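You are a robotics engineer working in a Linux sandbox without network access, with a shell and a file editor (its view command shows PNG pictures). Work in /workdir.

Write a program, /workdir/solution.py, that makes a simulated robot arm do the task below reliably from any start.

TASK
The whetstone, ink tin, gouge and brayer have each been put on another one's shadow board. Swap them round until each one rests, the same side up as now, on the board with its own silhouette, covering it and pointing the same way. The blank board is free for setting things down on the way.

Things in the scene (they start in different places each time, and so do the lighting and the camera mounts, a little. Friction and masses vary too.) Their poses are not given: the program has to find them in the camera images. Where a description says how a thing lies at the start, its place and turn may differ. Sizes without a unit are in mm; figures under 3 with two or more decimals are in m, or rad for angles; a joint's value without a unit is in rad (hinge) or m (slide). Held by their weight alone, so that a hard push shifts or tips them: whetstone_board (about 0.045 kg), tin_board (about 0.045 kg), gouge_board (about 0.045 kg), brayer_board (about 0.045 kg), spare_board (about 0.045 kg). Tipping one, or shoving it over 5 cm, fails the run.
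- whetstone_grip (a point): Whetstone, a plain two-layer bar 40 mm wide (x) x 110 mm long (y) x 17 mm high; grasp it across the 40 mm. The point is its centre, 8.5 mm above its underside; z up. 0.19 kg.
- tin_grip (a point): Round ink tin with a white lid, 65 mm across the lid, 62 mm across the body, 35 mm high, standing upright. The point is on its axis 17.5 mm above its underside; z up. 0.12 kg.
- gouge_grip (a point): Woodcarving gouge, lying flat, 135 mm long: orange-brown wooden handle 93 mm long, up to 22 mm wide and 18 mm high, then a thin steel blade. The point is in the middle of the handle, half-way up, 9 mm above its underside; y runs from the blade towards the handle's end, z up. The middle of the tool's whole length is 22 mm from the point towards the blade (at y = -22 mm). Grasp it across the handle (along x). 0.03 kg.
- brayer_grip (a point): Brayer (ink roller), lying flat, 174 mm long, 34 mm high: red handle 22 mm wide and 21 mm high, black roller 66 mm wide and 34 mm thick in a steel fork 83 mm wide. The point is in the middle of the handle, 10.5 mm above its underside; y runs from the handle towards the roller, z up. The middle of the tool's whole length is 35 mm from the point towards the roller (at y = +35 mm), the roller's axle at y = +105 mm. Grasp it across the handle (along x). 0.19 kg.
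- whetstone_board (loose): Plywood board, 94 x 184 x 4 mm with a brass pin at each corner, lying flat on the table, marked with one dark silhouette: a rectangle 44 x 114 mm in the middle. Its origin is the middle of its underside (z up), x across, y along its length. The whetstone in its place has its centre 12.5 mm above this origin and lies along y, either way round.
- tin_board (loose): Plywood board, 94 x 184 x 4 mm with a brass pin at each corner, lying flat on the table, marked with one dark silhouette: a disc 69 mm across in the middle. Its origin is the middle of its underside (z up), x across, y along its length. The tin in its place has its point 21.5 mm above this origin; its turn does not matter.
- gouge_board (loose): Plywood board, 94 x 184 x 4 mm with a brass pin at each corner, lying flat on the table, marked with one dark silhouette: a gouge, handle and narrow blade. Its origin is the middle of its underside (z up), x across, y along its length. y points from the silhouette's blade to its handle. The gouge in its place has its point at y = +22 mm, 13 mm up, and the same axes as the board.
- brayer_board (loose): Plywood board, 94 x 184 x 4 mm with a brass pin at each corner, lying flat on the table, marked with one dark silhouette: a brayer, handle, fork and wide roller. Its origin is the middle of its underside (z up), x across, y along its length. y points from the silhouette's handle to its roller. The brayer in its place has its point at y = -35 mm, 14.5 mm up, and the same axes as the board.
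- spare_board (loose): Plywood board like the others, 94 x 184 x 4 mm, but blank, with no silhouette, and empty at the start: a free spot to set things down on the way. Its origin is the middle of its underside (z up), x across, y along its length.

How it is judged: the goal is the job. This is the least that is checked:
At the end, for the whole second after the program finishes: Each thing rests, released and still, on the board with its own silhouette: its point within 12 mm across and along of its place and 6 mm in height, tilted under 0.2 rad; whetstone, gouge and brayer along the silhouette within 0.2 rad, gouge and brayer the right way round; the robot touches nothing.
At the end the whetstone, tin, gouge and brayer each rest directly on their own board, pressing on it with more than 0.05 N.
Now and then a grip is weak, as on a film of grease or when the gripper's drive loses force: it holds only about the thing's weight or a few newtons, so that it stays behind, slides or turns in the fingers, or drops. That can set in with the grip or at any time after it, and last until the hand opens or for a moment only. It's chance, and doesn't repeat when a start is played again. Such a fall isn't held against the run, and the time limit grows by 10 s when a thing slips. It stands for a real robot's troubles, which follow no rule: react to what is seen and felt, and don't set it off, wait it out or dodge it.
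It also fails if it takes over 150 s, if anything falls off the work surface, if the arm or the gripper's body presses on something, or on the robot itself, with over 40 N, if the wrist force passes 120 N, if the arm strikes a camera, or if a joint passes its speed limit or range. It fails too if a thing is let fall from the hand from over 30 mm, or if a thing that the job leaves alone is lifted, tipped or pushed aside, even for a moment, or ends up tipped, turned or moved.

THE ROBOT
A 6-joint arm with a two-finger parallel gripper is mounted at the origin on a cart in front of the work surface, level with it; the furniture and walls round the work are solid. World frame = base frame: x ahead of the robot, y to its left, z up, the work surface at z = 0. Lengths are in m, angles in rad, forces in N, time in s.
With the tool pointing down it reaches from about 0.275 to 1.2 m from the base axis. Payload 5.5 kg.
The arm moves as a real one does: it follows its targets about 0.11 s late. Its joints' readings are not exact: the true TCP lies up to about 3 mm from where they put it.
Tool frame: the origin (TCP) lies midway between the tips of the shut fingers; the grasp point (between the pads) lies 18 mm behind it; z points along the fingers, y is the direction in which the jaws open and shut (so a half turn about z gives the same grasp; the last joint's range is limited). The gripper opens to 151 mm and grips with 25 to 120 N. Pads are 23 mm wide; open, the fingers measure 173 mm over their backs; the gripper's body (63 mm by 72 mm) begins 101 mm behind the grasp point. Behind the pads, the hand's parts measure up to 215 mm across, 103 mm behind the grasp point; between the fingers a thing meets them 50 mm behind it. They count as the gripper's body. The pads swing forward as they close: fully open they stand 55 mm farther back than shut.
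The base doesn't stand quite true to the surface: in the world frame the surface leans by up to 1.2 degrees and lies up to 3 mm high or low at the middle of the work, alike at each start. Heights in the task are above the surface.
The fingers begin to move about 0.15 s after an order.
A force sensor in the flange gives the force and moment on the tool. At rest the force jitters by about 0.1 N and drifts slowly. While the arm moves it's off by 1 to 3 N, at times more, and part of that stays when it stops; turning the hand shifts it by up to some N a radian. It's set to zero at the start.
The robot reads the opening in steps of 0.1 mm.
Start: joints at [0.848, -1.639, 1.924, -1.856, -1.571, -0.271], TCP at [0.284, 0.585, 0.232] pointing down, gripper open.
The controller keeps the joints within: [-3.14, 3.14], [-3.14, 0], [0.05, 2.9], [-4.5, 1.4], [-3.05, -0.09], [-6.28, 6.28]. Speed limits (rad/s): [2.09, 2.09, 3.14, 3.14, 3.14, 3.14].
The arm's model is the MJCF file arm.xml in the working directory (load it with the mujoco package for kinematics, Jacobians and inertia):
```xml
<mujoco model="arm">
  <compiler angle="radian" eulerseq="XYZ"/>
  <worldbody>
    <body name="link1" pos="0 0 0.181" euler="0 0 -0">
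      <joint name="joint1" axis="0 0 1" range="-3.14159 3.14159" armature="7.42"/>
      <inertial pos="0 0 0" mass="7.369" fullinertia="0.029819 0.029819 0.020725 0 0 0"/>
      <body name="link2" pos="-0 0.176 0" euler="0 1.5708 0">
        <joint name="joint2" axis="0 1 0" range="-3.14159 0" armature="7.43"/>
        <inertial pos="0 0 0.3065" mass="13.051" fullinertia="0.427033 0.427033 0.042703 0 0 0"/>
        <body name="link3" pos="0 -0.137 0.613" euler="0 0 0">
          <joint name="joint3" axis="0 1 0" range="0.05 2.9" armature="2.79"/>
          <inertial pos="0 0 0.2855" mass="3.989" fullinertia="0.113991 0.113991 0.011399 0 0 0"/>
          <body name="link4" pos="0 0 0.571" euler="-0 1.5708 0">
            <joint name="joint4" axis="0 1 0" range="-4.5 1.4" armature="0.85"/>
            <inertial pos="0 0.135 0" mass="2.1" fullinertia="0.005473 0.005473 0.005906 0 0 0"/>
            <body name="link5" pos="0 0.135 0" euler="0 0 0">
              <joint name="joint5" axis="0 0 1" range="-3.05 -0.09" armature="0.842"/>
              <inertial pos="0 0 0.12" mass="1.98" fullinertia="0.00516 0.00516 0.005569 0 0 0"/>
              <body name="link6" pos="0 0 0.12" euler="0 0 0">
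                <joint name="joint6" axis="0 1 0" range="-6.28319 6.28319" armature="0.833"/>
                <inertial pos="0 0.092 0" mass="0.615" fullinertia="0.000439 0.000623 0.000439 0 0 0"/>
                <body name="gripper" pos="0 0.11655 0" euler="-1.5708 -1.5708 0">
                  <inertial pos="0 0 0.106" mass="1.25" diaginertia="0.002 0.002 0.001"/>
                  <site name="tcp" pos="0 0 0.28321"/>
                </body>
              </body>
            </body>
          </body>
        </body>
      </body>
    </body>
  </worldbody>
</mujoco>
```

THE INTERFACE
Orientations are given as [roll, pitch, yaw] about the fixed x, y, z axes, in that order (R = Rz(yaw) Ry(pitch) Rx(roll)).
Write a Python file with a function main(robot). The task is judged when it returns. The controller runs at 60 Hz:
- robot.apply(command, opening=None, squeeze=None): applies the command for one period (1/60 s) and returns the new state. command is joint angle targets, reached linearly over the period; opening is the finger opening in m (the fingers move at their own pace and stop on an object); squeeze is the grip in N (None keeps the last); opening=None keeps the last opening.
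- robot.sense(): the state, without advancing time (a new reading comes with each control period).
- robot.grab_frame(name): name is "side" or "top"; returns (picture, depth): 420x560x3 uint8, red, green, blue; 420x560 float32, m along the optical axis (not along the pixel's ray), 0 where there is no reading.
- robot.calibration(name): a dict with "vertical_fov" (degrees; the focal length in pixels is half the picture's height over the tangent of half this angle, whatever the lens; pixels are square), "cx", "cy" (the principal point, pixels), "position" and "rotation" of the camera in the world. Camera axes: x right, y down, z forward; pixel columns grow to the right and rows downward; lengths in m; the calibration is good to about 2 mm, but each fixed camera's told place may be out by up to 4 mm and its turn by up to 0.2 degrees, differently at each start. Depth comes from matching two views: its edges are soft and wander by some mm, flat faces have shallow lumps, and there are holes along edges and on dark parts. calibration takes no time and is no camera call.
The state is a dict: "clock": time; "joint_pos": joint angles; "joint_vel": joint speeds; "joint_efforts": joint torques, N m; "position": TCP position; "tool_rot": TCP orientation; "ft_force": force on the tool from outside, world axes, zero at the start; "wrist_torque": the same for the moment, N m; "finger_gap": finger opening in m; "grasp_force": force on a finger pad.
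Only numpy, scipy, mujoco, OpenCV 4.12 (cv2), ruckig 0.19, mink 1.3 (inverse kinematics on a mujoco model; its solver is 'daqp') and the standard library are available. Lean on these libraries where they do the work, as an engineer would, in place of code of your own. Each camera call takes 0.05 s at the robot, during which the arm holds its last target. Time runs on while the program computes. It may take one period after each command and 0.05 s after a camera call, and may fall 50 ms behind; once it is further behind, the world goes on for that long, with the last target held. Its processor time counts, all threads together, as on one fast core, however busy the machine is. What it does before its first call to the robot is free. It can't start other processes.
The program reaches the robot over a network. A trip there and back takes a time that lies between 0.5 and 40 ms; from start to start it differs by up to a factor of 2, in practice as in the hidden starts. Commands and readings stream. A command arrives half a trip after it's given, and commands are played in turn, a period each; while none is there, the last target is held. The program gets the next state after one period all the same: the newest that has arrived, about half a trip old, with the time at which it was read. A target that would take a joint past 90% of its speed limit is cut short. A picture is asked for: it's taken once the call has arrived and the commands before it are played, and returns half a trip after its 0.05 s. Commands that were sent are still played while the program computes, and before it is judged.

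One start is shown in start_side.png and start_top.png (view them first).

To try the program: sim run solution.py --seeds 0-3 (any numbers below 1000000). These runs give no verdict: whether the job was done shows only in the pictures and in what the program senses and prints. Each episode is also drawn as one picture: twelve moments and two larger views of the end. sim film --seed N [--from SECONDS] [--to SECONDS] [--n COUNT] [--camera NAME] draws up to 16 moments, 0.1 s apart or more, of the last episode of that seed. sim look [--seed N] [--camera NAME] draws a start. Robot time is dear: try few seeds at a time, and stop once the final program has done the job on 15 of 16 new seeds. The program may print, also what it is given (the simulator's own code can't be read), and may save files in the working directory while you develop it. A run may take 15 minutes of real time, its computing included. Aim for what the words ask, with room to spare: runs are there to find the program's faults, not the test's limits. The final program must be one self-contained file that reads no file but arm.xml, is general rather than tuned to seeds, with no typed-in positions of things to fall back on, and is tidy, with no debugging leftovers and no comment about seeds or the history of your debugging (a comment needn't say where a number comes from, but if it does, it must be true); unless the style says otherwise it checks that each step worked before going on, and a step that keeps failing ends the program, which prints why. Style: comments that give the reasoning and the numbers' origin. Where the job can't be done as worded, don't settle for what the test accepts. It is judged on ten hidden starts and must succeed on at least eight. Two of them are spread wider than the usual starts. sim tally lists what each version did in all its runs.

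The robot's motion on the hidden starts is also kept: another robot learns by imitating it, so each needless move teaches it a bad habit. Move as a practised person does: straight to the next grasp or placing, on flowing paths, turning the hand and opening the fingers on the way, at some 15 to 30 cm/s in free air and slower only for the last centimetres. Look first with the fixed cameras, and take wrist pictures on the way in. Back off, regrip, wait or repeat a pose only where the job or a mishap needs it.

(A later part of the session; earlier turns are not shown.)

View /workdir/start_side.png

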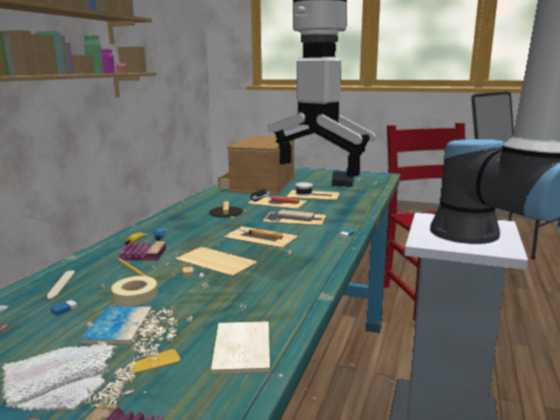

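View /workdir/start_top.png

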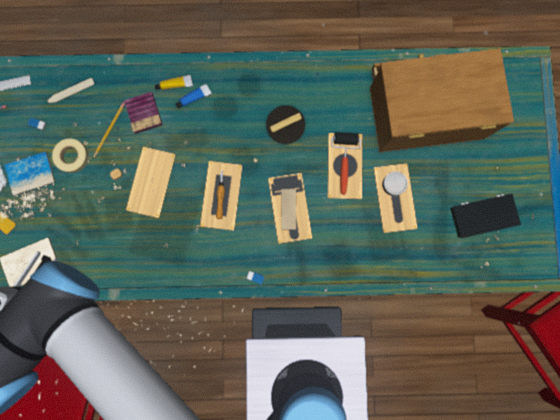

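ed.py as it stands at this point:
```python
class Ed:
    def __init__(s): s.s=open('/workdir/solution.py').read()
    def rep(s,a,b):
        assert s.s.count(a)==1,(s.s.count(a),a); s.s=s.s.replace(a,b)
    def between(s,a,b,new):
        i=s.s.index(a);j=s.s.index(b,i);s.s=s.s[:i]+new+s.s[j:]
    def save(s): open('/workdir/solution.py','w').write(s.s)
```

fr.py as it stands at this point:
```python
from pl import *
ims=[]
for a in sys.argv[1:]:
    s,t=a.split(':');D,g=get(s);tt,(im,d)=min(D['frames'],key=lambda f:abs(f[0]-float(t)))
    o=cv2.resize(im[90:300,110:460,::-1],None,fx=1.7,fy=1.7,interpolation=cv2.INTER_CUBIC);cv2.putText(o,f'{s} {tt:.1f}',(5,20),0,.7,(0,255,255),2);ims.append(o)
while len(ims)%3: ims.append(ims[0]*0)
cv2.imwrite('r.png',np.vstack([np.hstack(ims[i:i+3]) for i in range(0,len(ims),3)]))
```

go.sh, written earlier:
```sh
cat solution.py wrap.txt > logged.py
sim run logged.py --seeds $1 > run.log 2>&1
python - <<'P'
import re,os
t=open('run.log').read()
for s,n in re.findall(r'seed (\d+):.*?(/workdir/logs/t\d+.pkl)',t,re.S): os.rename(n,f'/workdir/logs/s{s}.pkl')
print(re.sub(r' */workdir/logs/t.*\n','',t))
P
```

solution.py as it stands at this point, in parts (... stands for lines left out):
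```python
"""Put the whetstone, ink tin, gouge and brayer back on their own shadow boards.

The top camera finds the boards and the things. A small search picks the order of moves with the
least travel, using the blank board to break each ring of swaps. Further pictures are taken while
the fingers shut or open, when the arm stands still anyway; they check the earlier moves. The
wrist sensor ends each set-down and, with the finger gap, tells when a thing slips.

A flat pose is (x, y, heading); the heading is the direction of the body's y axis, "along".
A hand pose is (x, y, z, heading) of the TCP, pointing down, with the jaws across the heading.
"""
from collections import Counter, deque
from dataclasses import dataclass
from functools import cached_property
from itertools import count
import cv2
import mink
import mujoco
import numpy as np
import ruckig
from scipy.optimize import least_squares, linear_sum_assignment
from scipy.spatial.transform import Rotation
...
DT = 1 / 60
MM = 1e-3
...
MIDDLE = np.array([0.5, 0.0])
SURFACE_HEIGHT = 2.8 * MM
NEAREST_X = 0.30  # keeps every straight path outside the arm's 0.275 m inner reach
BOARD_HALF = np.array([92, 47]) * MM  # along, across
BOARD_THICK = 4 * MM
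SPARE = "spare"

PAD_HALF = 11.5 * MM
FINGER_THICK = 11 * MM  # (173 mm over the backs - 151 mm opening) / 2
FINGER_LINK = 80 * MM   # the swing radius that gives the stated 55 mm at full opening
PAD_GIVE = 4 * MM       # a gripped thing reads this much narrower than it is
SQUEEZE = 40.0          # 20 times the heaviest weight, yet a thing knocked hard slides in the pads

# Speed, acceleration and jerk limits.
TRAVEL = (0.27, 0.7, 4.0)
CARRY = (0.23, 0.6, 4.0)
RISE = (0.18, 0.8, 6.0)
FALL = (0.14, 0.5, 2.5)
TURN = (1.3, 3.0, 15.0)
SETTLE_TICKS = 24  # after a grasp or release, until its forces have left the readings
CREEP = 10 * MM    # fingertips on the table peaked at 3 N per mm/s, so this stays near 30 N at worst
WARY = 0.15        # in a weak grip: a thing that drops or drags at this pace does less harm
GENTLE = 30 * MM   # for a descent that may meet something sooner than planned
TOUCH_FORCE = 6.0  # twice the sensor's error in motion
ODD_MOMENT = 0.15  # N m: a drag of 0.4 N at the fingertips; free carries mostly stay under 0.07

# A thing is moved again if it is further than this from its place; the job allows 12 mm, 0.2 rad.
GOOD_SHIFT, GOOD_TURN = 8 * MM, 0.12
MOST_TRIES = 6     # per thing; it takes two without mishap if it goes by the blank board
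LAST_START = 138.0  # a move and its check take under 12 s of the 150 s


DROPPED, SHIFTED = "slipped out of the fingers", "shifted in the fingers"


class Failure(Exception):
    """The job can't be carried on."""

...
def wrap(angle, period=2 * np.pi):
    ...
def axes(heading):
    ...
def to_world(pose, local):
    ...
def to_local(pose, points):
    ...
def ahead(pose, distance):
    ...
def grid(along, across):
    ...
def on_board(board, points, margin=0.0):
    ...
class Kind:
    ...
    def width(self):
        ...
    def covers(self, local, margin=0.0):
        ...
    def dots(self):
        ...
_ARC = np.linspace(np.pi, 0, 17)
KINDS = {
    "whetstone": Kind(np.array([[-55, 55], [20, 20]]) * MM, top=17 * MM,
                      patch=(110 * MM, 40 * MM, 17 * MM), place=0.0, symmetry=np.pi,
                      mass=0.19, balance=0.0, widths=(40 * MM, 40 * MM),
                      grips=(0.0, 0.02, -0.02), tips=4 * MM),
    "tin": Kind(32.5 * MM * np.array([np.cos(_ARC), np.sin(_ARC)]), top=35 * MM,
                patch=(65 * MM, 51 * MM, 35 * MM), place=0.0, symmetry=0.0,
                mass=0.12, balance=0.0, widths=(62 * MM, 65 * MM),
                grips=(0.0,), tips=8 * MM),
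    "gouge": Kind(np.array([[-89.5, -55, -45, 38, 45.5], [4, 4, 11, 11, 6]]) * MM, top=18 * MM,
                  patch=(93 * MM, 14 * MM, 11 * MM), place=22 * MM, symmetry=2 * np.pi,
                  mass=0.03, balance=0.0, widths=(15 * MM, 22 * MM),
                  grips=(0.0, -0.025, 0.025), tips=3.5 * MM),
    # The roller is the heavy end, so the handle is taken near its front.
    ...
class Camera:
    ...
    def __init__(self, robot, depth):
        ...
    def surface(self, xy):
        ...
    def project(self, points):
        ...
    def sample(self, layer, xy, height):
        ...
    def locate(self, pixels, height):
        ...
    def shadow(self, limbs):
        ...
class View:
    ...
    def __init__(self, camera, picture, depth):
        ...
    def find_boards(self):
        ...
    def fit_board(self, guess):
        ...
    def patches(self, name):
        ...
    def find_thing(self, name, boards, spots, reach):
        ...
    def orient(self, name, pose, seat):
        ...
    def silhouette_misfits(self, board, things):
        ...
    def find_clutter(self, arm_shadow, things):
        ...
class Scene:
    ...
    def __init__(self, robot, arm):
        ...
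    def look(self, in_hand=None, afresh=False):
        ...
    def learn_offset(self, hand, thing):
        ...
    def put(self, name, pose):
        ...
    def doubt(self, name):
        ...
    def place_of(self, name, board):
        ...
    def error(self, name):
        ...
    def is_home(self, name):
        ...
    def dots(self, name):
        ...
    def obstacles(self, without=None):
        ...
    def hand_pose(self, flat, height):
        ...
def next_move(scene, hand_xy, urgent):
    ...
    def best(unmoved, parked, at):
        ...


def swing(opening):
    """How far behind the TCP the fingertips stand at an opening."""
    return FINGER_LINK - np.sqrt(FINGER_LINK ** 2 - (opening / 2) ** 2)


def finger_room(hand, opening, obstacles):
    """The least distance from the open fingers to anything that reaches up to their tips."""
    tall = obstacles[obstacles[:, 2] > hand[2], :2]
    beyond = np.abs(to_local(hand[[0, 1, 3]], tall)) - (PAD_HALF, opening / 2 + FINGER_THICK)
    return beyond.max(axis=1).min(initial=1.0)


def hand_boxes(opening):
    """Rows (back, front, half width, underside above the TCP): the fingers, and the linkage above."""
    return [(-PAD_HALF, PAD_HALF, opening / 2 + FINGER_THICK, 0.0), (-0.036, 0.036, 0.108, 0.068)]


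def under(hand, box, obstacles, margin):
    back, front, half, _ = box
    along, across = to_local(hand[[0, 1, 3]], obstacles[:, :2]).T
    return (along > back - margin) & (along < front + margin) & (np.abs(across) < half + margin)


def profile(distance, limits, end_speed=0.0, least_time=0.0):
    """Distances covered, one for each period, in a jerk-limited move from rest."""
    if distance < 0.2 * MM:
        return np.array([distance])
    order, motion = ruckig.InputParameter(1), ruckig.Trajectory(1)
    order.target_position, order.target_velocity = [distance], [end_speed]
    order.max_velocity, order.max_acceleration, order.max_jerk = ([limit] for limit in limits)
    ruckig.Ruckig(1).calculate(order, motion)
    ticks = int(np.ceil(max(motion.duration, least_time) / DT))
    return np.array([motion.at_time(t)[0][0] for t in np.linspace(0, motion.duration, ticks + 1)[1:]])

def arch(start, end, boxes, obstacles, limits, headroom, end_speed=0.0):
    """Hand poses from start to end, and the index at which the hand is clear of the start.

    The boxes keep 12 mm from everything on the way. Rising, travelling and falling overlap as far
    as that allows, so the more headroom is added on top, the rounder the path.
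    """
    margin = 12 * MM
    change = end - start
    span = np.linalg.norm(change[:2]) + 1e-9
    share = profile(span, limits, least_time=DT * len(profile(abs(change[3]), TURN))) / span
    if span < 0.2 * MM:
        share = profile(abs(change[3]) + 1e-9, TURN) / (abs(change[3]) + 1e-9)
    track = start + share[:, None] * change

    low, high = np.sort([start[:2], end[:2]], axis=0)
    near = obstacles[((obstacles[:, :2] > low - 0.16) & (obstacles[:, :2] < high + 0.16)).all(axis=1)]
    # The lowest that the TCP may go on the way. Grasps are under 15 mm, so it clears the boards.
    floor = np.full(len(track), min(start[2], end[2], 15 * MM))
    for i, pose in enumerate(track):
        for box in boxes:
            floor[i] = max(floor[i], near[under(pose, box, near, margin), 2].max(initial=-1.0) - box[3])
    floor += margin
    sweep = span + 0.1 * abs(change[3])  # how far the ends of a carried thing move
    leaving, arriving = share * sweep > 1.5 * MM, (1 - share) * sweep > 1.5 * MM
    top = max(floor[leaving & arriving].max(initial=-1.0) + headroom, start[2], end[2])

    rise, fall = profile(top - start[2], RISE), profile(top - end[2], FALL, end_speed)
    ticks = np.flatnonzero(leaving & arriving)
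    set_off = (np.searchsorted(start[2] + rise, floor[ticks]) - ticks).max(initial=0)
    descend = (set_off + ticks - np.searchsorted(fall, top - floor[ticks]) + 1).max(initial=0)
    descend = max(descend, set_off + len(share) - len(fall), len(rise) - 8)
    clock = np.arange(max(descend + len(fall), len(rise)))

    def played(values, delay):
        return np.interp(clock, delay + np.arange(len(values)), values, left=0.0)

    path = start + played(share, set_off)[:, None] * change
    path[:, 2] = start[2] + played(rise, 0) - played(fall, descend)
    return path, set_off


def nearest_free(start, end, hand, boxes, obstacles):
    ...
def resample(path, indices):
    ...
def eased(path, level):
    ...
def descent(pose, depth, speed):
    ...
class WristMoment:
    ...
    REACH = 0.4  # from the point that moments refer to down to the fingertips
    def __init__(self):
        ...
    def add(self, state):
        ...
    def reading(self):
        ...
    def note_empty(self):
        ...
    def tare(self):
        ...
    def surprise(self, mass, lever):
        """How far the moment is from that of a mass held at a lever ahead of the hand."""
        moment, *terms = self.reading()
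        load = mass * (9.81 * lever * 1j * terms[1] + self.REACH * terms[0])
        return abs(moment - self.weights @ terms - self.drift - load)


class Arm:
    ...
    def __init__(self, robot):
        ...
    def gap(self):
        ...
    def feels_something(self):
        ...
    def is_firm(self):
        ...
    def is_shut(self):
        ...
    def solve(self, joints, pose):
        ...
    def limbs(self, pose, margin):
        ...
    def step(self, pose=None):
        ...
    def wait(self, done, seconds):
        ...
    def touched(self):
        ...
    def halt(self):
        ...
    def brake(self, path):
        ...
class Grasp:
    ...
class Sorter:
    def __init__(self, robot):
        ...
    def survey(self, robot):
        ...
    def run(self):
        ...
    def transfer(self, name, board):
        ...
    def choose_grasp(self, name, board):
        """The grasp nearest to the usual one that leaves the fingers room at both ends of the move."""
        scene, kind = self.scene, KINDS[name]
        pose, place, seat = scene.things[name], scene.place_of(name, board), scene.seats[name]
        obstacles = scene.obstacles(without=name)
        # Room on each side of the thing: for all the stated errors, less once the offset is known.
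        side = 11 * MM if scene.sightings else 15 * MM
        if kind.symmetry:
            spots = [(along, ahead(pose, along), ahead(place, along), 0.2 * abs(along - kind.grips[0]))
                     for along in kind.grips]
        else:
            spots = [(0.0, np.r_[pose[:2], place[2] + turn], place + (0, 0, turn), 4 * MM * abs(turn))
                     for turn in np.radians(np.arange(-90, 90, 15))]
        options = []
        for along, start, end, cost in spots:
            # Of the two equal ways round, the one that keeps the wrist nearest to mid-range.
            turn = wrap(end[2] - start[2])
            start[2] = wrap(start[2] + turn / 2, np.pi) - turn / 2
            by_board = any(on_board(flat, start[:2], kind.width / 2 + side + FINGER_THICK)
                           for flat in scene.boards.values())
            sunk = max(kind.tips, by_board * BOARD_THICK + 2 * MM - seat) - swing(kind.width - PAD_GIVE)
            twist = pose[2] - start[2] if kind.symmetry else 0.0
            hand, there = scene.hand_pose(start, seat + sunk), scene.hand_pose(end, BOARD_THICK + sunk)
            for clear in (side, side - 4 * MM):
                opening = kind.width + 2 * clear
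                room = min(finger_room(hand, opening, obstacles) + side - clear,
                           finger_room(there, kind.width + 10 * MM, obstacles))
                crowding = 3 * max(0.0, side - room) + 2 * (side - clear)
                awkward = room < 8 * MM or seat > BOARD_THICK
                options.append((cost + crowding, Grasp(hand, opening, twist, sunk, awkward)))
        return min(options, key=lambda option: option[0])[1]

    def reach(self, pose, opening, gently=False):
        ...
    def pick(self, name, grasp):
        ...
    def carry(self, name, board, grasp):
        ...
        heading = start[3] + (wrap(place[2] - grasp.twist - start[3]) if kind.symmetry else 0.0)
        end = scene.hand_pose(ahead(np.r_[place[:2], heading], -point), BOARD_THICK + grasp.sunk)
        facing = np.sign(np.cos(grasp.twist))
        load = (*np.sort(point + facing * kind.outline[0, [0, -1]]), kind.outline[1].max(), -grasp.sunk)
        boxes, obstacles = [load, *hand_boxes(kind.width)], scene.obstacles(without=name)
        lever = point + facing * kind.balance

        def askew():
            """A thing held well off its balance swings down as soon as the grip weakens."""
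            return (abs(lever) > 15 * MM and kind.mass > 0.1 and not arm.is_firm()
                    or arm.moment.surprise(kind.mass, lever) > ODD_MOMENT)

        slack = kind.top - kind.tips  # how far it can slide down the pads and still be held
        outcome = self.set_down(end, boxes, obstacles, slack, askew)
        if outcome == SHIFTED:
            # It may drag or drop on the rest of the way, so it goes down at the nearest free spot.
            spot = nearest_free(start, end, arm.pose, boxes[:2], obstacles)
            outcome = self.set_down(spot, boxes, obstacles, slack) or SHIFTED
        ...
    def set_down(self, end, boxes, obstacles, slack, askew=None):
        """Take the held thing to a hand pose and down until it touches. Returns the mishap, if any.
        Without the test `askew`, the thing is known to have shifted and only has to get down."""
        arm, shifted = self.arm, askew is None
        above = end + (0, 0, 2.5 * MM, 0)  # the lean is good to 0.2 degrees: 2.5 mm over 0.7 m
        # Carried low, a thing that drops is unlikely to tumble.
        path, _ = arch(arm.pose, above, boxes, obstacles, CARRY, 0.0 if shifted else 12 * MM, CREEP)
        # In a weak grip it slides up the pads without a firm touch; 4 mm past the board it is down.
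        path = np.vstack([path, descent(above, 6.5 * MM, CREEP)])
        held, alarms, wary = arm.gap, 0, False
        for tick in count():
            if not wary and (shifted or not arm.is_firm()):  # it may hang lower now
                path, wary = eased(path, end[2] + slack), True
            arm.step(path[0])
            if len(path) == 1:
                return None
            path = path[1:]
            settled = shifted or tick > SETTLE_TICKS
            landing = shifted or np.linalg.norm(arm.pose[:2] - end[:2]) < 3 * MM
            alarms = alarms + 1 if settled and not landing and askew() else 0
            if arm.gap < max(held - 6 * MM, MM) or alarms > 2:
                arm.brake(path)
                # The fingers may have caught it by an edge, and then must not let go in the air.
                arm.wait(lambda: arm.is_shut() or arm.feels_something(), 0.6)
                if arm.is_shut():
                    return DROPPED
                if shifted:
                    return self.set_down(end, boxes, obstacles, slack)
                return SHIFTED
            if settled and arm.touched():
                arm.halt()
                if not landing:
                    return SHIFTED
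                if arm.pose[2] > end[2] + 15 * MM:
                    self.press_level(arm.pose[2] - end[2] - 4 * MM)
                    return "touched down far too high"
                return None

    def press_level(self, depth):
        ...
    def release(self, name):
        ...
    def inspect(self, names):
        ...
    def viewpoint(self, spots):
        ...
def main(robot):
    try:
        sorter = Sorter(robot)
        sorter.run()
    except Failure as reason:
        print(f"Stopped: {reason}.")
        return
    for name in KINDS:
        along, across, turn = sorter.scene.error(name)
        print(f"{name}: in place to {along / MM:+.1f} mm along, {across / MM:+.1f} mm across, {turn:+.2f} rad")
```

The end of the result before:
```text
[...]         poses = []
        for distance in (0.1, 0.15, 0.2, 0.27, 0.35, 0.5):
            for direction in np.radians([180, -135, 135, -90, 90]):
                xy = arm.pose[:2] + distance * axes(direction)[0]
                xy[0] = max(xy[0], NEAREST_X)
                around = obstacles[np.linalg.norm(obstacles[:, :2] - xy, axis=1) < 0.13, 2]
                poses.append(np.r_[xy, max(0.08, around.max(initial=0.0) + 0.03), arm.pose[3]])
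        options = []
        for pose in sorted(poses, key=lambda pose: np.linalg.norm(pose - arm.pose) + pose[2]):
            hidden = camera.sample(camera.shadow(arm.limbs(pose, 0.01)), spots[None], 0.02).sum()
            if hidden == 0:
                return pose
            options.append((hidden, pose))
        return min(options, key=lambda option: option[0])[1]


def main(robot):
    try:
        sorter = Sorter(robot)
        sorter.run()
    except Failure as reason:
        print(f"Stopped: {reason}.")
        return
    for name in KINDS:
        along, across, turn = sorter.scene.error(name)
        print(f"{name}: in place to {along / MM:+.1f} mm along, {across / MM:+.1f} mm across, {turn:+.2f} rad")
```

```bash
cd /workdir; python - <<'E'
from ed import Ed
e=Ed();rep=e.rep
e.between("def finger_room(","def under(",'''def hand_boxes(opening):
    """Rows (back, front, half width, underside above the TCP): the fingers, and the linkage above,
    which spreads with them and at full opening reaches 32 mm beyond the pads' faces."""
    return [(-PAD_HALF, PAD_HALF, opening / 2 + FINGER_THICK, 0.0),
            (-36 * MM, 36 * MM, opening / 2 + 45 * MM, 68 * MM)]


def hand_room(hand, opening, obstacles):
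    """The least distance from the open hand to anything that reaches up beside it."""
    local, room = np.abs(to_local(hand[[0, 1, 3]], obstacles[:, :2])), 1.0
    for _, front, half, underside in hand_boxes(opening):
        beside = obstacles[:, 2] > hand[2] + underside
        room = (local[beside] - (front, half)).max(axis=1).min(initial=room)
    return room


''')
rep("""min(finger_room(hand, opening, obstacles) + side - clear,
                           finger_room(there,""","""min(hand_room(hand, opening, obstacles) + side - clear,
                           hand_room(there,""")
rep("# 20 times the heaviest weight, yet a thing knocked hard slides in the pads","# some 20 times the heaviest weight, which also holds the brayer level")
rep('''# The lowest that the TCP may go on the way. Grasps are under 15 mm, so it clears the boards.''','''# The lowest that the TCP may go on the way; over bare boards that is the height of a grasp.''')
rep('''
        def askew():
            """A thing held well off its balance swings down as soon as the grip weakens."""
            return (abs(lever) > 15 * MM and kind.mass > 0.1 and not arm.is_firm()
                    or arm.moment.surprise(kind.mass, lever) > ODD_MOMENT)
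''','''        # A few newtons across a 23 mm pad hold about 0.03 N m; beyond that, a weak grip lets it swing.
        lopsided = kind.mass * GRAVITY * abs(lever) > 0.03

        def askew():
            return (lopsided and not arm.is_firm()) or arm.moment.surprise(kind.mass, lever) > ODD_MOMENT
''')
rep("mass * (9.81 * lever","mass * (GRAVITY * lever")
rep("MM = 1e-3\n","MM = 1e-3\nGRAVITY = 9.81\n")
rep("the lean is good to 0.2 degrees:","the lean is good to about 0.2 degrees:")
rep("""of the 150 s


DROPPED""","""of the 150 s

DROPPED""")
rep("""wrist sensor ends each set-down and, with the finger gap, tells when a thing slips.""","""wrist force ends each set-down. Pad force, finger gap and wrist moment tell when a thing slips;
the hand then draws aside, the camera looks, and the moves are planned anew.""")
rep("""        print(f"{name}: in place to {along / MM:+.1f} mm along, {across / MM:+.1f} mm across, {turn:+.2f} rad")""",
"""        print(f"{name}: seen {along / MM:+.1f} mm along, {across / MM:+.1f} mm across "
              f"and {turn:+.2f} rad from its place")""")
e.save()
E
sed -n 305,740p solution.py; awk 'length>110' solution.py
```

```bash
cd /workdir; sim run solution.py --seeds 1000-1007
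```

```text

    def find_thing(self, name, boards, spots, reach):
        """The thing's pose and the height of what it lies on; None unless its patch shows whole,
        within reach of one of the spots."""
        length, width, level = KINDS[name].patch
        mask = self.patches(name) & (self.height < 0.09)
        mask = cv2.morphologyEx(mask.astype(np.uint8), cv2.MORPH_OPEN, np.ones((3, 3)))
        _, labels, stats, _ = cv2.connectedComponentsWithStats(mask)
        pixel = (self.camera.altitude - level) / self.camera.focal
        share = stats[:, cv2.CC_STAT_AREA] * pixel ** 2 / (length * width)
        best, least = None, 1.0
        for label in np.flatnonzero((share > 0.6) & (share < 1.4)):
            pixels = np.nonzero(labels == label)
            # Depth is good to some 4 mm: enough to rule out flat look-alikes, such as a picture,
            # and to tell if the thing lies on another one.
            seat = np.percentile(self.height[pixels], 60) - level
            if seat < -7 * MM or self.hidden[pixels].any():
                continue
            raised = seat > BOARD_THICK + 10 * MM
            points = self.camera.locate(pixels, level + (seat if raised else BOARD_THICK))
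            x, y = np.linalg.eigh(np.cov(points.T))[1][:, 1]
            pose = np.r_[points.mean(axis=0), np.arctan2(y, x)]
            back, front = np.percentile(to_local(pose, points)[:, 0], [1, 99])
            pose = ahead(pose, (back + front) / 2)
            misfit = max(abs(front - back + 1.5 * pixel - length) / (12 * MM), abs(share[label] - 1) / 0.4)
            if misfit < least and any(np.linalg.norm(pose[:2] - spot[:2]) < reach for spot in spots):
                if not raised:
                    seat = BOARD_THICK * any(on_board(board, pose[:2]) for board in boards)
                best, least = (pose, seat), misfit
        if best is not None and KINDS[name].symmetry == 2 * np.pi:
            return self.orient(name, *best)
        return best

    def orient(self, name, pose, seat):
        """Settle which way a handle points: the black roller or the bright blade is at one end."""
        if name == "brayer":
            end = grid(np.linspace(95, 115, 5) * MM, np.linspace(-25, 25, 9) * MM)
        else:
            end = grid(np.linspace(-80, -58, 8) * MM, np.linspace(-4, 4, 5) * MM)
        poses, scores = [pose, pose + (0, 0, np.pi)], []
        for candidate in poses:
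            light, yellowness, redness, tall = (
                self.camera.sample(layer, to_world(candidate, end), seat + KINDS[name].top / 2)
                for layer in (self.light, self.yellowness, self.redness, self.tall))
            if name == "brayer":
                match = (light < 0.25 * self.wood_light) & (redness > -0.25)
            else:
                match = (light > 0.5 * self.wood_light) & (yellowness < 0.13) & (redness > -0.15)
            scores.append((match & (tall == 0)).mean())
        return (poses[np.argmax(scores)], seat) if abs(scores[0] - scores[1]) > 0.15 else None

    def silhouette_misfits(self, board, things):
        """For each silhouette, how many points disagree with it: as the board is posed, and reversed."""
        local = grid(np.arange(-88, 89, 2) * MM, np.arange(-42, 43, 2) * MM)
        spots = to_world(board, local)
        light, hidden = (self.camera.sample(layer, spots, BOARD_THICK) for layer in (self.light, self.hidden))
        bare = hidden == 0
        eye = self.camera.position
        for name, pose in things.items():  # a thing hides the board up to where its top is seen
            for height in (0, KINDS[name].top):
                sight = spots + (eye[:2] - spots) * height / eye[2]
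                bare &= ~KINDS[name].covers(to_local(pose, sight), 3 * MM)
        ink, wood = bare & (light < 0.5 * self.wood_light), bare & (light > 0.7 * self.wood_light)
        misfits = {SPARE: [ink.sum()] * 2}
        for name, kind in KINDS.items():
            misfits[name] = []
            for sign in (1, -1):  # silhouettes are 2 mm larger all round; their very edge is left out
                at = sign * local - (kind.place, 0)
                misfits[name].append((ink & ~kind.covers(at, 4 * MM)).sum() + (wood & kind.covers(at)).sum())
        return misfits

    def find_clutter(self, arm_shadow, things):
        """Rows (x, y, height) for all that stands on the table besides the arm and the things."""
        mask = (self.height > 12 * MM) & (self.height < 0.4) & (arm_shadow == 0)
        mask = cv2.morphologyEx(mask.astype(np.uint8), cv2.MORPH_OPEN, np.ones((3, 3)))
        pixels = tuple(3 * index for index in np.nonzero(mask[::3, ::3]))
        points = np.c_[self.camera.locate(pixels, self.height[pixels]), self.height[pixels]]
        for name, pose in things.items():  # the margin takes in the depth's soft edges
            local = to_local(pose, points[:, :2])
            gaps = np.linalg.norm(local[:, None] - KINDS[name].dots[::3], axis=-1).min(axis=1)
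            points = points[gaps > 20 * MM]
        return points


class Scene:
    """Where everything was last seen or put, in the camera's idea of the world frame."""

    def __init__(self, robot, arm):
        self.robot = robot
        picture, depth = robot.grab_frame("top")
        self.camera = Camera(robot, depth)
        view = View(self.camera, picture, depth)
        boards = view.find_boards()
        if len(boards) < 5:
            raise Failure(f"only {len(boards)} of the 5 boards were found")
        self.things, self.seats = {}, {}
        for name in KINDS:
            found = view.find_thing(name, boards, boards, 0.1)
            if found is None:
                raise Failure(f"the {name} was not found")
            self.things[name], self.seats[name] = found
        names = [*KINDS, SPARE]
        misfits = [view.silhouette_misfits(board, self.things) for board in boards]
        costs = np.array([[min(misfit[name]) for name in names] for misfit in misfits])
        for i, board in enumerate(boards):  # the blank board starts empty
            costs[i, -1] += 100 * any(on_board(board, pose[:2]) for pose in self.things.values())
        self.boards = {names[j]: boards[i] + (0, 0, np.pi * np.argmin(misfits[i][names[j]]))
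                       for i, j in zip(*linear_sum_assignment(costs))}
        self.clutter = view.find_clutter(self.camera.shadow(arm.limbs(arm.pose, 0.05)), self.things)
        self.unchecked = set()   # set down, and not seen since
        self.astray = set()      # slipped or perhaps knocked, and not seen since
        self.released = {}       # name: the hand's flat pose as it let go
        self.sightings = []      # (jaw direction, camera's minus arm's reading in that direction)
        self.offset = np.zeros(2)

    def look(self, in_hand=None, afresh=False):
        """Update all that the arm doesn't hide. Afresh, boards are sought far from their places too."""
        view = View(self.camera, *self.robot.grab_frame("top"))
        guesses = view.find_boards() if afresh else []
        for name, board in self.boards.items():
            near = [guess for guess in guesses if np.linalg.norm(guess[:2] - board[:2]) < 0.05]
            fit = near[0] if near else view.fit_board(board)
            if fit is not None:
                self.boards[name] = np.r_[fit[:2], board[2] + wrap(fit[2] - board[2], np.pi)]
        for name in KINDS:
            if name == in_hand:
                continue
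            reach = 0.35 if name in self.astray else 0.08
            found = view.find_thing(name, self.boards.values(), [self.things[name]], reach)
            if found is None:
                continue
            self.things[name], self.seats[name] = found
            self.unchecked.discard(name)
            self.astray.discard(name)
            if name in self.released:
                self.learn_offset(self.released.pop(name), found[0])
        # The gouge's slim silhouette is the one that a thing can nearly hide, so it is read again.
        as_posed, reversed_ = view.silhouette_misfits(self.boards["gouge"], self.things)["gouge"]
        if reversed_ < as_posed / 2 - 20:
            self.boards["gouge"][2] += np.pi

    def learn_offset(self, hand, thing):
        """Camera and arm disagree by some mm. Along a thing this cancels between picking and placing,
        but across it the jaws centre the thing, so where it is then seen shows the disagreement."""
        across = to_local(hand, thing[:2])[1]
        if abs(across) < 13 * MM:  # the stated errors together come to 12 mm at most
            self.sightings.append(np.r_[axes(hand[2])[1], across])
            rows = np.vstack([*self.sightings, np.diag([0.6, 0.3, 0])[:2]])  # a pull towards no offset
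            offset = np.linalg.lstsq(rows[:, :2], rows[:, 2], rcond=None)[0]
            for name in self.unchecked - self.astray:  # these are known in the arm's frame
                self.things[name][:2] += offset - self.offset
            self.offset = offset

    def put(self, name, pose):
        """Note a thing's pose, in the arm's frame, as it left the hand."""
        self.things[name], self.seats[name] = pose + (*self.offset, 0), BOARD_THICK
        self.unchecked.add(name)
        self.released[name] = pose

    def doubt(self, name):
        """After a mishap, the thing and its neighbours must be seen again before they are touched."""
        near = {other for other, pose in self.things.items()
                if np.linalg.norm(pose[:2] - self.things[name][:2]) < 0.15}
        self.astray |= near
        self.unchecked |= near
        self.released = {other: pose for other, pose in self.released.items() if other not in near}

    def place_of(self, name, board):
        """The thing's pose on a board: on its silhouette, or lengthwise on the blank one."""
        kind, pose = KINDS[name], self.boards[board].copy()
        now = self.things[name][2]
        if board == SPARE or kind.symmetry == np.pi:
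            pose[2] = now + wrap(pose[2] - now, np.pi)
        return ahead(pose, kind.place)

    def error(self, name):
        """How far the thing is from its place: along, across, turn."""
        place, pose, symmetry = self.place_of(name, name), self.things[name], KINDS[name].symmetry
        return np.r_[to_local(place, pose[:2]), wrap(pose[2] - place[2]) if symmetry else 0.0]

    def is_home(self, name):
        return (self.seats[name] <= BOARD_THICK
                and (np.abs(self.error(name)) < (GOOD_SHIFT, GOOD_SHIFT, GOOD_TURN)).all())

    def dots(self, name):
        return to_world(self.things[name], KINDS[name].dots)

    def obstacles(self, without=None):
        """Rows (x, y, z) of the tops of everything, in the arm's frame."""
        rows = [self.clutter]
        for name, kind in KINDS.items():
            if name != without:  # one that is astray may lie on top of the tallest other
                top = self.seats[name] + kind.top + 35 * MM * (name in self.astray)
                rows.append(np.c_[self.dots(name), np.full(len(kind.dots), top)])
        points = np.vstack(rows)
        return np.c_[points[:, :2] - self.offset, points[:, 2] + self.camera.surface(points[:, :2])]

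    def hand_pose(self, flat, height):
        return np.r_[flat[:2] - self.offset, self.camera.surface(flat[:2]) + height, flat[2]]


# ---------------------------------------------------------------- planning

def next_move(scene, hand_xy, urgent):
    """The first (thing, board) of the sequence that sorts everything in the fewest moves and,
    among those, the least travel; None if all is in place. The urgent thing, which slipped and
    may lie on another, goes first if it can."""
    todo = [name for name in KINDS if not scene.is_home(name)]
    if not todo:
        return None
    places = {(name, board): scene.place_of(name, board) for name in todo for board in (name, SPARE)}
    in_the_way = {move: {other for other in todo if other != move[0] and KINDS[move[0]].covers(
        to_local(place, scene.dots(other)), 6 * MM).any()} for move, place in places.items()}

    def best(unmoved, parked, at):
        if not unmoved and parked is None:
            return 0.0, None
        moves = [(name, name) for name in [*unmoved, parked] if name]
        if parked is None:
            moves += [(name, SPARE) for name in unmoved]
        options = [(np.inf, None)]
        for name, board in moves:
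            if in_the_way[name, board] & set(unmoved):
                continue
            start = (places[name, SPARE] if name == parked else scene.things[name])[:2]
            end = places[name, board][:2]
            then_parked = name if board == SPARE else None if name == parked else parked
            rest, _ = best([other for other in unmoved if other != name], then_parked, end)
            travel = np.linalg.norm(start - at) + np.linalg.norm(end - start)
            penalty = 10.0 + 5.0 * (urgent in unmoved and name != urgent)  # both outweigh any travel
            options.append((penalty + travel + rest, (name, board)))
        return min(options, key=lambda option: option[0])

    move = best(todo, None, hand_xy)[1]
    if move is None:
        raise Failure("the things block each other, and the blank board is not free")
    return move


def swing(opening):
    """How far behind the TCP the fingertips stand at an opening."""
    return FINGER_LINK - np.sqrt(FINGER_LINK ** 2 - (opening / 2) ** 2)


def hand_boxes(opening):
    """Rows (back, front, half width, underside above the TCP): the fingers, and the linkage above,
    which spreads with them and at full opening reaches 32 mm beyond the pads' faces."""
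    return [(-PAD_HALF, PAD_HALF, opening / 2 + FINGER_THICK, 0.0),
            (-36 * MM, 36 * MM, opening / 2 + 45 * MM, 68 * MM)]


def hand_room(hand, opening, obstacles):
    """The least distance from the open hand to anything that reaches up beside it."""
    local, room = np.abs(to_local(hand[[0, 1, 3]], obstacles[:, :2])), 1.0
    for _, front, half, underside in hand_boxes(opening):
        beside = obstacles[:, 2] > hand[2] + underside
        room = (local[beside] - (front, half)).max(axis=1).min(initial=room)
    return room


def under(hand, box, obstacles, margin):
    back, front, half, _ = box
    along, across = to_local(hand[[0, 1, 3]], obstacles[:, :2]).T
    return (along > back - margin) & (along < front + margin) & (np.abs(across) < half + margin)


def profile(distance, limits, end_speed=0.0, least_time=0.0):
    """Distances covered, one for each period, in a jerk-limited move from rest."""
    if distance < 0.2 * MM:
        return np.array([distance])
    order, motion = ruckig.InputParameter(1), ruckig.Trajectory(1)
    order.target_position, order.target_velocity = [distance], [end_speed]
    order.max_velocity, order.max_acceleration, order.max_jerk = ([limit] for limit in limits)
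    ruckig.Ruckig(1).calculate(order, motion)
    ticks = int(np.ceil(max(motion.duration, least_time) / DT))
    return np.array([motion.at_time(t)[0][0] for t in np.linspace(0, motion.duration, ticks + 1)[1:]])


def arch(start, end, boxes, obstacles, limits, headroom, end_speed=0.0):
    """Hand poses from start to end, and the index at which the hand is clear of the start.

    The boxes keep 12 mm from everything on the way. Rising, travelling and falling overlap as far
    as that allows, so the more headroom is added on top, the rounder the path.
    """
    margin = 12 * MM
    change = end - start
    span = np.linalg.norm(change[:2]) + 1e-9
    share = profile(span, limits, least_time=DT * len(profile(abs(change[3]), TURN))) / span
    if span < 0.2 * MM:
        share = profile(abs(change[3]) + 1e-9, TURN) / (abs(change[3]) + 1e-9)
    track = start + share[:, None] * change

    low, high = np.sort([start[:2], end[:2]], axis=0)
    near = obstacles[((obstacles[:, :2] > low - 0.16) & (obstacles[:, :2] < high + 0.16)).all(axis=1)]
    # The lowest that the TCP may go on the way; over bare boards that is the height of a grasp.
    floor = np.full(len(track), min(start[2], end[2], 15 * MM))
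    for i, pose in enumerate(track):
        for box in boxes:
            floor[i] = max(floor[i], near[under(pose, box, near, margin), 2].max(initial=-1.0) - box[3])
    floor += margin
    sweep = span + 0.1 * abs(change[3])  # how far the ends of a carried thing move
    leaving, arriving = share * sweep > 1.5 * MM, (1 - share) * sweep > 1.5 * MM
    top = max(floor[leaving & arriving].max(initial=-1.0) + headroom, start[2], end[2])

    rise, fall = profile(top - start[2], RISE), profile(top - end[2], FALL, end_speed)
    ticks = np.flatnonzero(leaving & arriving)
    set_off = (np.searchsorted(start[2] + rise, floor[ticks]) - ticks).max(initial=0)
    descend = (set_off + ticks - np.searchsorted(fall, top - floor[ticks]) + 1).max(initial=0)
    descend = max(descend, set_off + len(share) - len(fall), len(rise) - 8)
    clock = np.arange(max(descend + len(fall), len(rise)))

    def played(values, delay):
        return np.interp(clock, delay + np.arange(len(values)), values, left=0.0)

    path = start + played(share, set_off)[:, None] * change
    path[:, 2] = start[2] + played(rise, 0) - played(fall, descend)
    return path, set_off


def nearest_free(start, end, hand, boxes, obstacles):
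    """The hand pose between start and end, nearest to the hand, with nothing under the boxes.
    The two ends are on boards, so they are worth 4 cm more."""
    options = [(np.linalg.norm(pose[:2] - hand[:2]) - 0.04, pose) for pose in (start, end)]
    for pose in np.linspace(start, end, 40):
        if not any(under(pose, box, obstacles, 10 * MM).any() for box in boxes):
            options.append((np.linalg.norm(pose[:2] - hand[:2]), pose))
    return min(options, key=lambda option: option[0])[1]


def resample(path, indices):
    return np.column_stack([np.interp(indices, np.arange(len(path)), column) for column in path.T])


def eased(path, level):
    """The same path, slowed so that it travels at a wary pace and descends gently below a level."""
    allowed = np.sqrt(GENTLE ** 2 + 2 * FALL[1] * np.maximum(path[1:, 2] - level, 0))
    steps = np.diff(path, axis=0) / DT
    stretch = np.maximum(-steps[:, 2] / allowed, np.hypot(steps[:, 0], steps[:, 1]) / WARY)
    ticks = np.r_[0, np.cumsum(np.maximum(1, stretch))]
    return resample(path, np.interp(np.arange(ticks[-1] + 1), ticks, np.arange(len(path))))


def descent(pose, depth, speed):
    """Hand poses that go straight down at an even speed."""
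    return pose - np.outer(np.arange(1, depth / (speed * DT) + 1) * speed * DT, (0, 0, 1, 0))


# ---------------------------------------------------------------- feeling and moving

class WristMoment:
    """The moment that a carried thing puts on the wrist, about the level axes, as x + iy.

    The sensor also reads the hand's own inertia and a bias that turns with the hand. Both are
    fitted to readings from the empty hand, which leaves an error of some 0.03 N m.
    """
    REACH = 0.4  # from the point that moments refer to down to the fingertips

    def __init__(self):
        self.recent = deque(maxlen=9)
        self.empty = []
        self.weights, self.drift = None, 0.0

    def add(self, state):
        self.recent.append((state["clock"], *state["position"][:2], state["tool_rot"][2],
                            *state["wrist_torque"][:2]))

    def reading(self):
        """The mean moment over 0.15 s, and the terms that explain it: acceleration, turn, constant."""
        clock, x, y, heading, about_x, about_y = np.array(self.recent).T
        acceleration = 2 * np.linalg.lstsq(np.vander(clock - clock.mean(), 3), x + 1j * y, rcond=None)[0][0]
        return (about_x + 1j * about_y).mean(), 1j * acceleration, np.exp(1j * heading).mean(), 1.0

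    def note_empty(self):
        if len(self.recent) == self.recent.maxlen:
            self.empty.append(self.reading())

    def tare(self):
        rows = np.array(self.empty)
        self.weights = np.linalg.lstsq(rows[:, 1:], rows[:, 0], rcond=None)[0]
        self.drift = (rows[-15:, 0] - rows[-15:, 1:] @ self.weights).mean()

    def surprise(self, mass, lever):
        """How far the moment is from that of a mass held at a lever ahead of the hand."""
        moment, *terms = self.reading()
        load = mass * (GRAVITY * lever * 1j * terms[1] + self.REACH * terms[0])
        return abs(moment - self.weights @ terms - self.drift - load)


class Arm:
    """Streams hand poses to the robot and keeps the latest readings."""

    def __init__(self, robot):
        self.robot = robot
        self.model = mujoco.MjModel.from_xml_path("arm.xml")
        self.task = mink.FrameTask("tcp", "site", position_cost=1.0, orientation_cost=1.0)
        self.joints, self.trial = mink.Configuration(self.model), mink.Configuration(self.model)
        self.state = robot.sense()
        self.joints.update(self.state["joint_pos"])
        self.pose = np.r_[self.state["position"], self.state["tool_rot"][2]]
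        self.opening = self.gap
        self.moment = WristMoment()
        self.pushes = deque([0.0], maxlen=24)
        self.last_held = None  # the hand's flat pose when the pads last pressed on something

    @property
    def gap(self):
        return self.state["finger_gap"]

    def feels_something(self):
        return self.state["grasp_force"] > 1.0 and not self.is_shut()

    def is_firm(self):
        return self.state["grasp_force"] > 0.85 * SQUEEZE  # sound grips read 0.92 of it or more

    def is_shut(self):
        return self.gap < MM

    def solve(self, joints, pose):
        """One Newton step, which is enough from one period to the next."""
        turn = mink.SO3.from_rpy_radians(np.pi, 0.0, pose[3])
        self.task.set_target(mink.SE3.from_rotation_and_translation(turn, pose[:3]))
        joints.integrate_inplace(mink.solve_ik(joints, [self.task], DT, "daqp", damping=1e-6), DT)

    def limbs(self, pose, margin):
        """The arm at a hand pose as rods (start, end, radius); the radii are read from pictures."""
        self.trial.update(self.joints.q)
        for share in (0.35, 0.7, 1.0, 1.0):
            self.solve(self.trial, self.pose + share * (pose - self.pose))
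        at = {name: self.trial.data.body(name).xpos.copy()
              for name in ("link2", "link3", "link4", "link5", "link6")}
        knuckle = np.r_[axes(pose[3])[1] * 0.06, 0.0]
        palm = pose[:3] + (0, 0, 0.1)
        rods = [(pose[:3], palm, 0.05), (palm - knuckle, palm + knuckle, 0.03), (palm, at["link6"], 0.04),
                (at["link6"], at["link5"], 0.06), (at["link5"], at["link4"], 0.06),
                (at["link4"], at["link3"], 0.06), (at["link3"], at["link2"], 0.08)]
        return [(start, end, radius + margin) for start, end, radius in rods]
```

```text
seed 1000: ran (37.43 s, 0.24 s of it while the program computed)
  peaks (forces smoothed over 0.04 s; joint_speed as a share of its limit): {'wrist_N': 12.79, 'joint_speed': 0.31}
  printed:
    whetstone: seen +1.6 mm along, -0.4 mm across and -0.01 rad from its place
    tin: seen +0.9 mm along, -3.2 mm across and +0.00 rad from its place
    gouge: seen +0.1 mm along, -1.6 mm across and -0.00 rad from its place
    brayer: seen -1.1 mm along, -0.2 mm across and +0.00 rad from its place
seed 1001: ran (32.7 s, 0.22 s of it while the program computed)
  peaks (forces smoothed over 0.04 s; joint_speed as a share of its limit): {'wrist_N': 17.46, 'joint_speed': 0.29}
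  printed:
    Stopped: the brayer can't be seen lying the right side up.
seed 1002: ran (28.1 s, 0.23 s of it while the program computed)
  peaks (forces smoothed over 0.04 s; joint_speed as a share of its limit): {'wrist_N': 14.78, 'joint_speed': 0.33}
  printed:
    whetstone: seen +1.0 mm along, +0.6 mm across and +0.01 rad from its place
    tin: seen -0.5 mm along, +0.3 mm across and +0.00 rad from its place
    gouge: seen -0.9 mm along, -1.9 mm across and -0.02 rad from its place
    brayer: seen +0.8 mm along, +2.2 mm across and +0.00 rad from its place
seed 1003: ran (29.12 s, 0.2 s of it while the program computed)
  peaks (forces smoothed over 0.04 s; joint_speed as a share of its limit): {'wrist_N': 23.93, 'joint_speed': 0.29}
  printed:
    whetstone: seen -0.6 mm along, -3.3 mm across and -0.00 rad from its place
    tin: seen -1.8 mm along, +0.7 mm across and +0.00 rad from its place
    gouge: seen +1.6 mm along, +1.0 mm across and -0.00 rad from its place
    brayer: seen -0.1 mm along, +1.4 mm across and -0.01 rad from its place
seed 1004: ran (42.55 s, 0.13 s of it while the program computed)
  peaks (forces smoothed over 0.04 s; joint_speed as a share of its limit): {'wrist_N': 14.41, 'joint_speed': 0.39}
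  printed:
    whetstone: seen +0.5 mm along, +0.1 mm across and -0.00 rad from its place
    tin: seen -0.7 mm along, +2.3 mm across and +0.00 rad from its place
    gouge: seen -0.8 mm along, +2.4 mm across and -0.02 rad from its place
    brayer: seen -1.7 mm along, -4.5 mm across and +0.02 rad from its place
seed 1005: ran (28.52 s, 0.23 s of it while the program computed)
  peaks (forces smoothed over 0.04 s; joint_speed as a share of its limit): {'wrist_N': 14.91, 'joint_speed': 0.29}
  printed:
    whetstone: seen +1.7 mm along, +1.9 mm across and +0.02 rad from its place
    tin: seen +1.1 mm along, +1.7 mm across and +0.00 rad from its place
    gouge: seen +0.9 mm along, -1.1 mm across and -0.01 rad from its place
    brayer: seen -1.0 mm along, -6.1 mm across and +0.03 rad from its place
seed 1006: ran (31.29 s, 0.19 s of it while the program computed)
  peaks (forces smoothed over 0.04 s; joint_speed as a share of its limit): {'wrist_N': 15.49, 'joint_speed': 0.29}
  printed:
    whetstone: seen +0.9 mm along, +0.9 mm across and -0.00 rad from its place
    tin: seen +0.3 mm along, +0.6 mm across and +0.00 rad from its place
    gouge: seen +0.1 mm along, -0.6 mm across and +0.02 rad from its place
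    brayer: seen -0.3 mm along, -1.1 mm across and -0.02 rad from its place
seed 1007: ran (3.84 s, 0.42 s of it while the program computed)
  peaks (forces smoothed over 0.04 s; joint_speed as a share of its limit): {'wrist_N': 1.21, 'joint_speed': 0.15}
  printed:
    Looking again: the gouge was not found.
    Looking again: the gouge was not found.
    Stopped: the gouge was not found.
seed 1000 drawn, picture: /workdir/pics/film_51_1000.png
seed 1001 drawn, picture: /workdir/pics/film_51_1001.png
seed 1002 drawn, picture: /workdir/pics/film_51_1002.png
seed 1003 drawn, picture: /workdir/pics/film_51_1003.png
seed 1004 drawn, picture: /workdir/pics/film_51_1004.png
seed 1005 drawn, picture: /workdir/pics/film_51_1005.png
seed 1006 drawn, picture: /workdir/pics/film_51_1006.png
seed 1007 drawn, picture: /workdir/pics/film_51_1007.png
8 run
```

View /workdir/pics/film_51_1001.png

```bash
cd /workdir; bash go.sh 1007 | head -8; bash go.sh 1001; python miss.py | head -20; python fr.py 1007:0 1001:0 1001:27 1001:28.5 1001:30 1001:33
```

View /workdir/r.png

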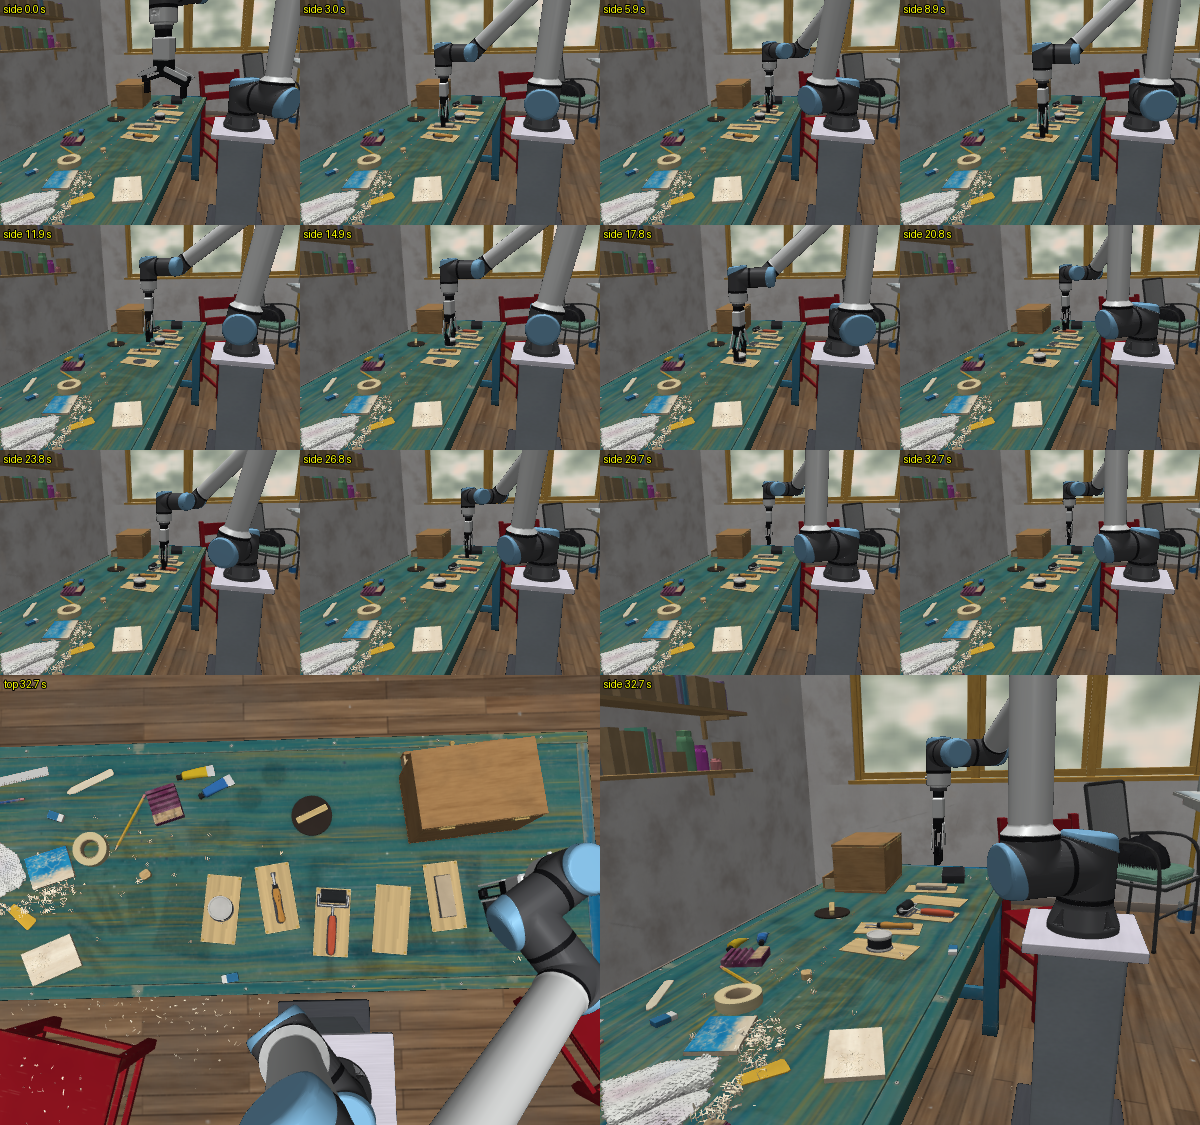

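```text
seed 1007: ran (3.83 s, 0.41 s of it while the program computed)
  peaks (forces smoothed over 0.04 s; joint_speed as a share of its limit): {'wrist_N': 1.21, 'joint_speed': 0.15}
  printed:
    Looking again: the gouge was not found.
    Looking again: the gouge was not found.
    Stopped: the gouge was not found.
seed 1007 drawn, picture: /workdir/pics/film_52_1007.png
1 run
seed 1001: ran (31.16 s, 0.17 s of it while the program computed)
  peaks (forces smoothed over 0.04 s; joint_speed as a share of its limit): {'wrist_N': 14.95, 'joint_speed': 0.29}
  printed:
      0.0-6.0 whetstone spare minF 41 sur 0.028 offset [0. 0.] unchecked {'whetstone'}
      6.0-11.2 gouge gouge minF 39 sur 0.023 offset [-0.1 -2.3] unchecked {'gouge'}
      11.2-15.9 tin tin minF 42 sur 0.016 offset [ 0.5 -3.1] unchecked {'tin'}
      15.9-22.5 brayer brayer minF 40 sur 0.022 offset [-0.3 -4.2] unchecked {'brayer'}
      22.5-26.6 whetstone whetstone minF 41 sur 0.039 offset [-0.3 -4.2] unchecked {'whetstone', 'brayer'}
    Stopped: the brayer can't be seen lying the right side up.
seed 1001 drawn, picture: /workdir/pics/film_53_1001.png
1 run

1001 24.3 brayer [{'share': 0.905, 'seat': 0.005100000184029341, 'dl': -0.0019}] ('brayer', np.float64(0.06666666666666667), np.float64(0.0))
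1001 26.4 brayer [{'share': 0.905, 'seat': 0.004800000227987766, 'dl': -0.0019}] ('brayer', np.float64(0.022222222222222223), np.float64(0.0))
1001 27.7 brayer [{'share': 0.905, 'seat': 0.006300000008195639, 'dl': -0.0019}] ('brayer', np.float64(0.06666666666666667), np.float64(0.0))
1001 28.8 brayer [{'share': 0.9088, 'seat': 0.004600000102072954, 'dl': -0.0019}] ('brayer', np.float64(0.044444444444444446), np.float64(0.0))
1001 29.8 brayer [{'share': 0.9011, 'seat': 0.00419999985024333, 'dl': -0.0027}] ('brayer', np.float64(0.06666666666666667), np.float64(0.0))
Traceback (most recent call last):
  File "/workdir/miss.py", line 10, in <module>
    s=re.findall(r'\d+',f)[0];D,_=get(s);r=Rep(D);sc=S.Scene(r,S.Arm(r))
                                                     ~~~~~~~^^^^^^^^^^^^
  File "<string>", line 407, in __init__
sol.Failure: the gouge was not found
```

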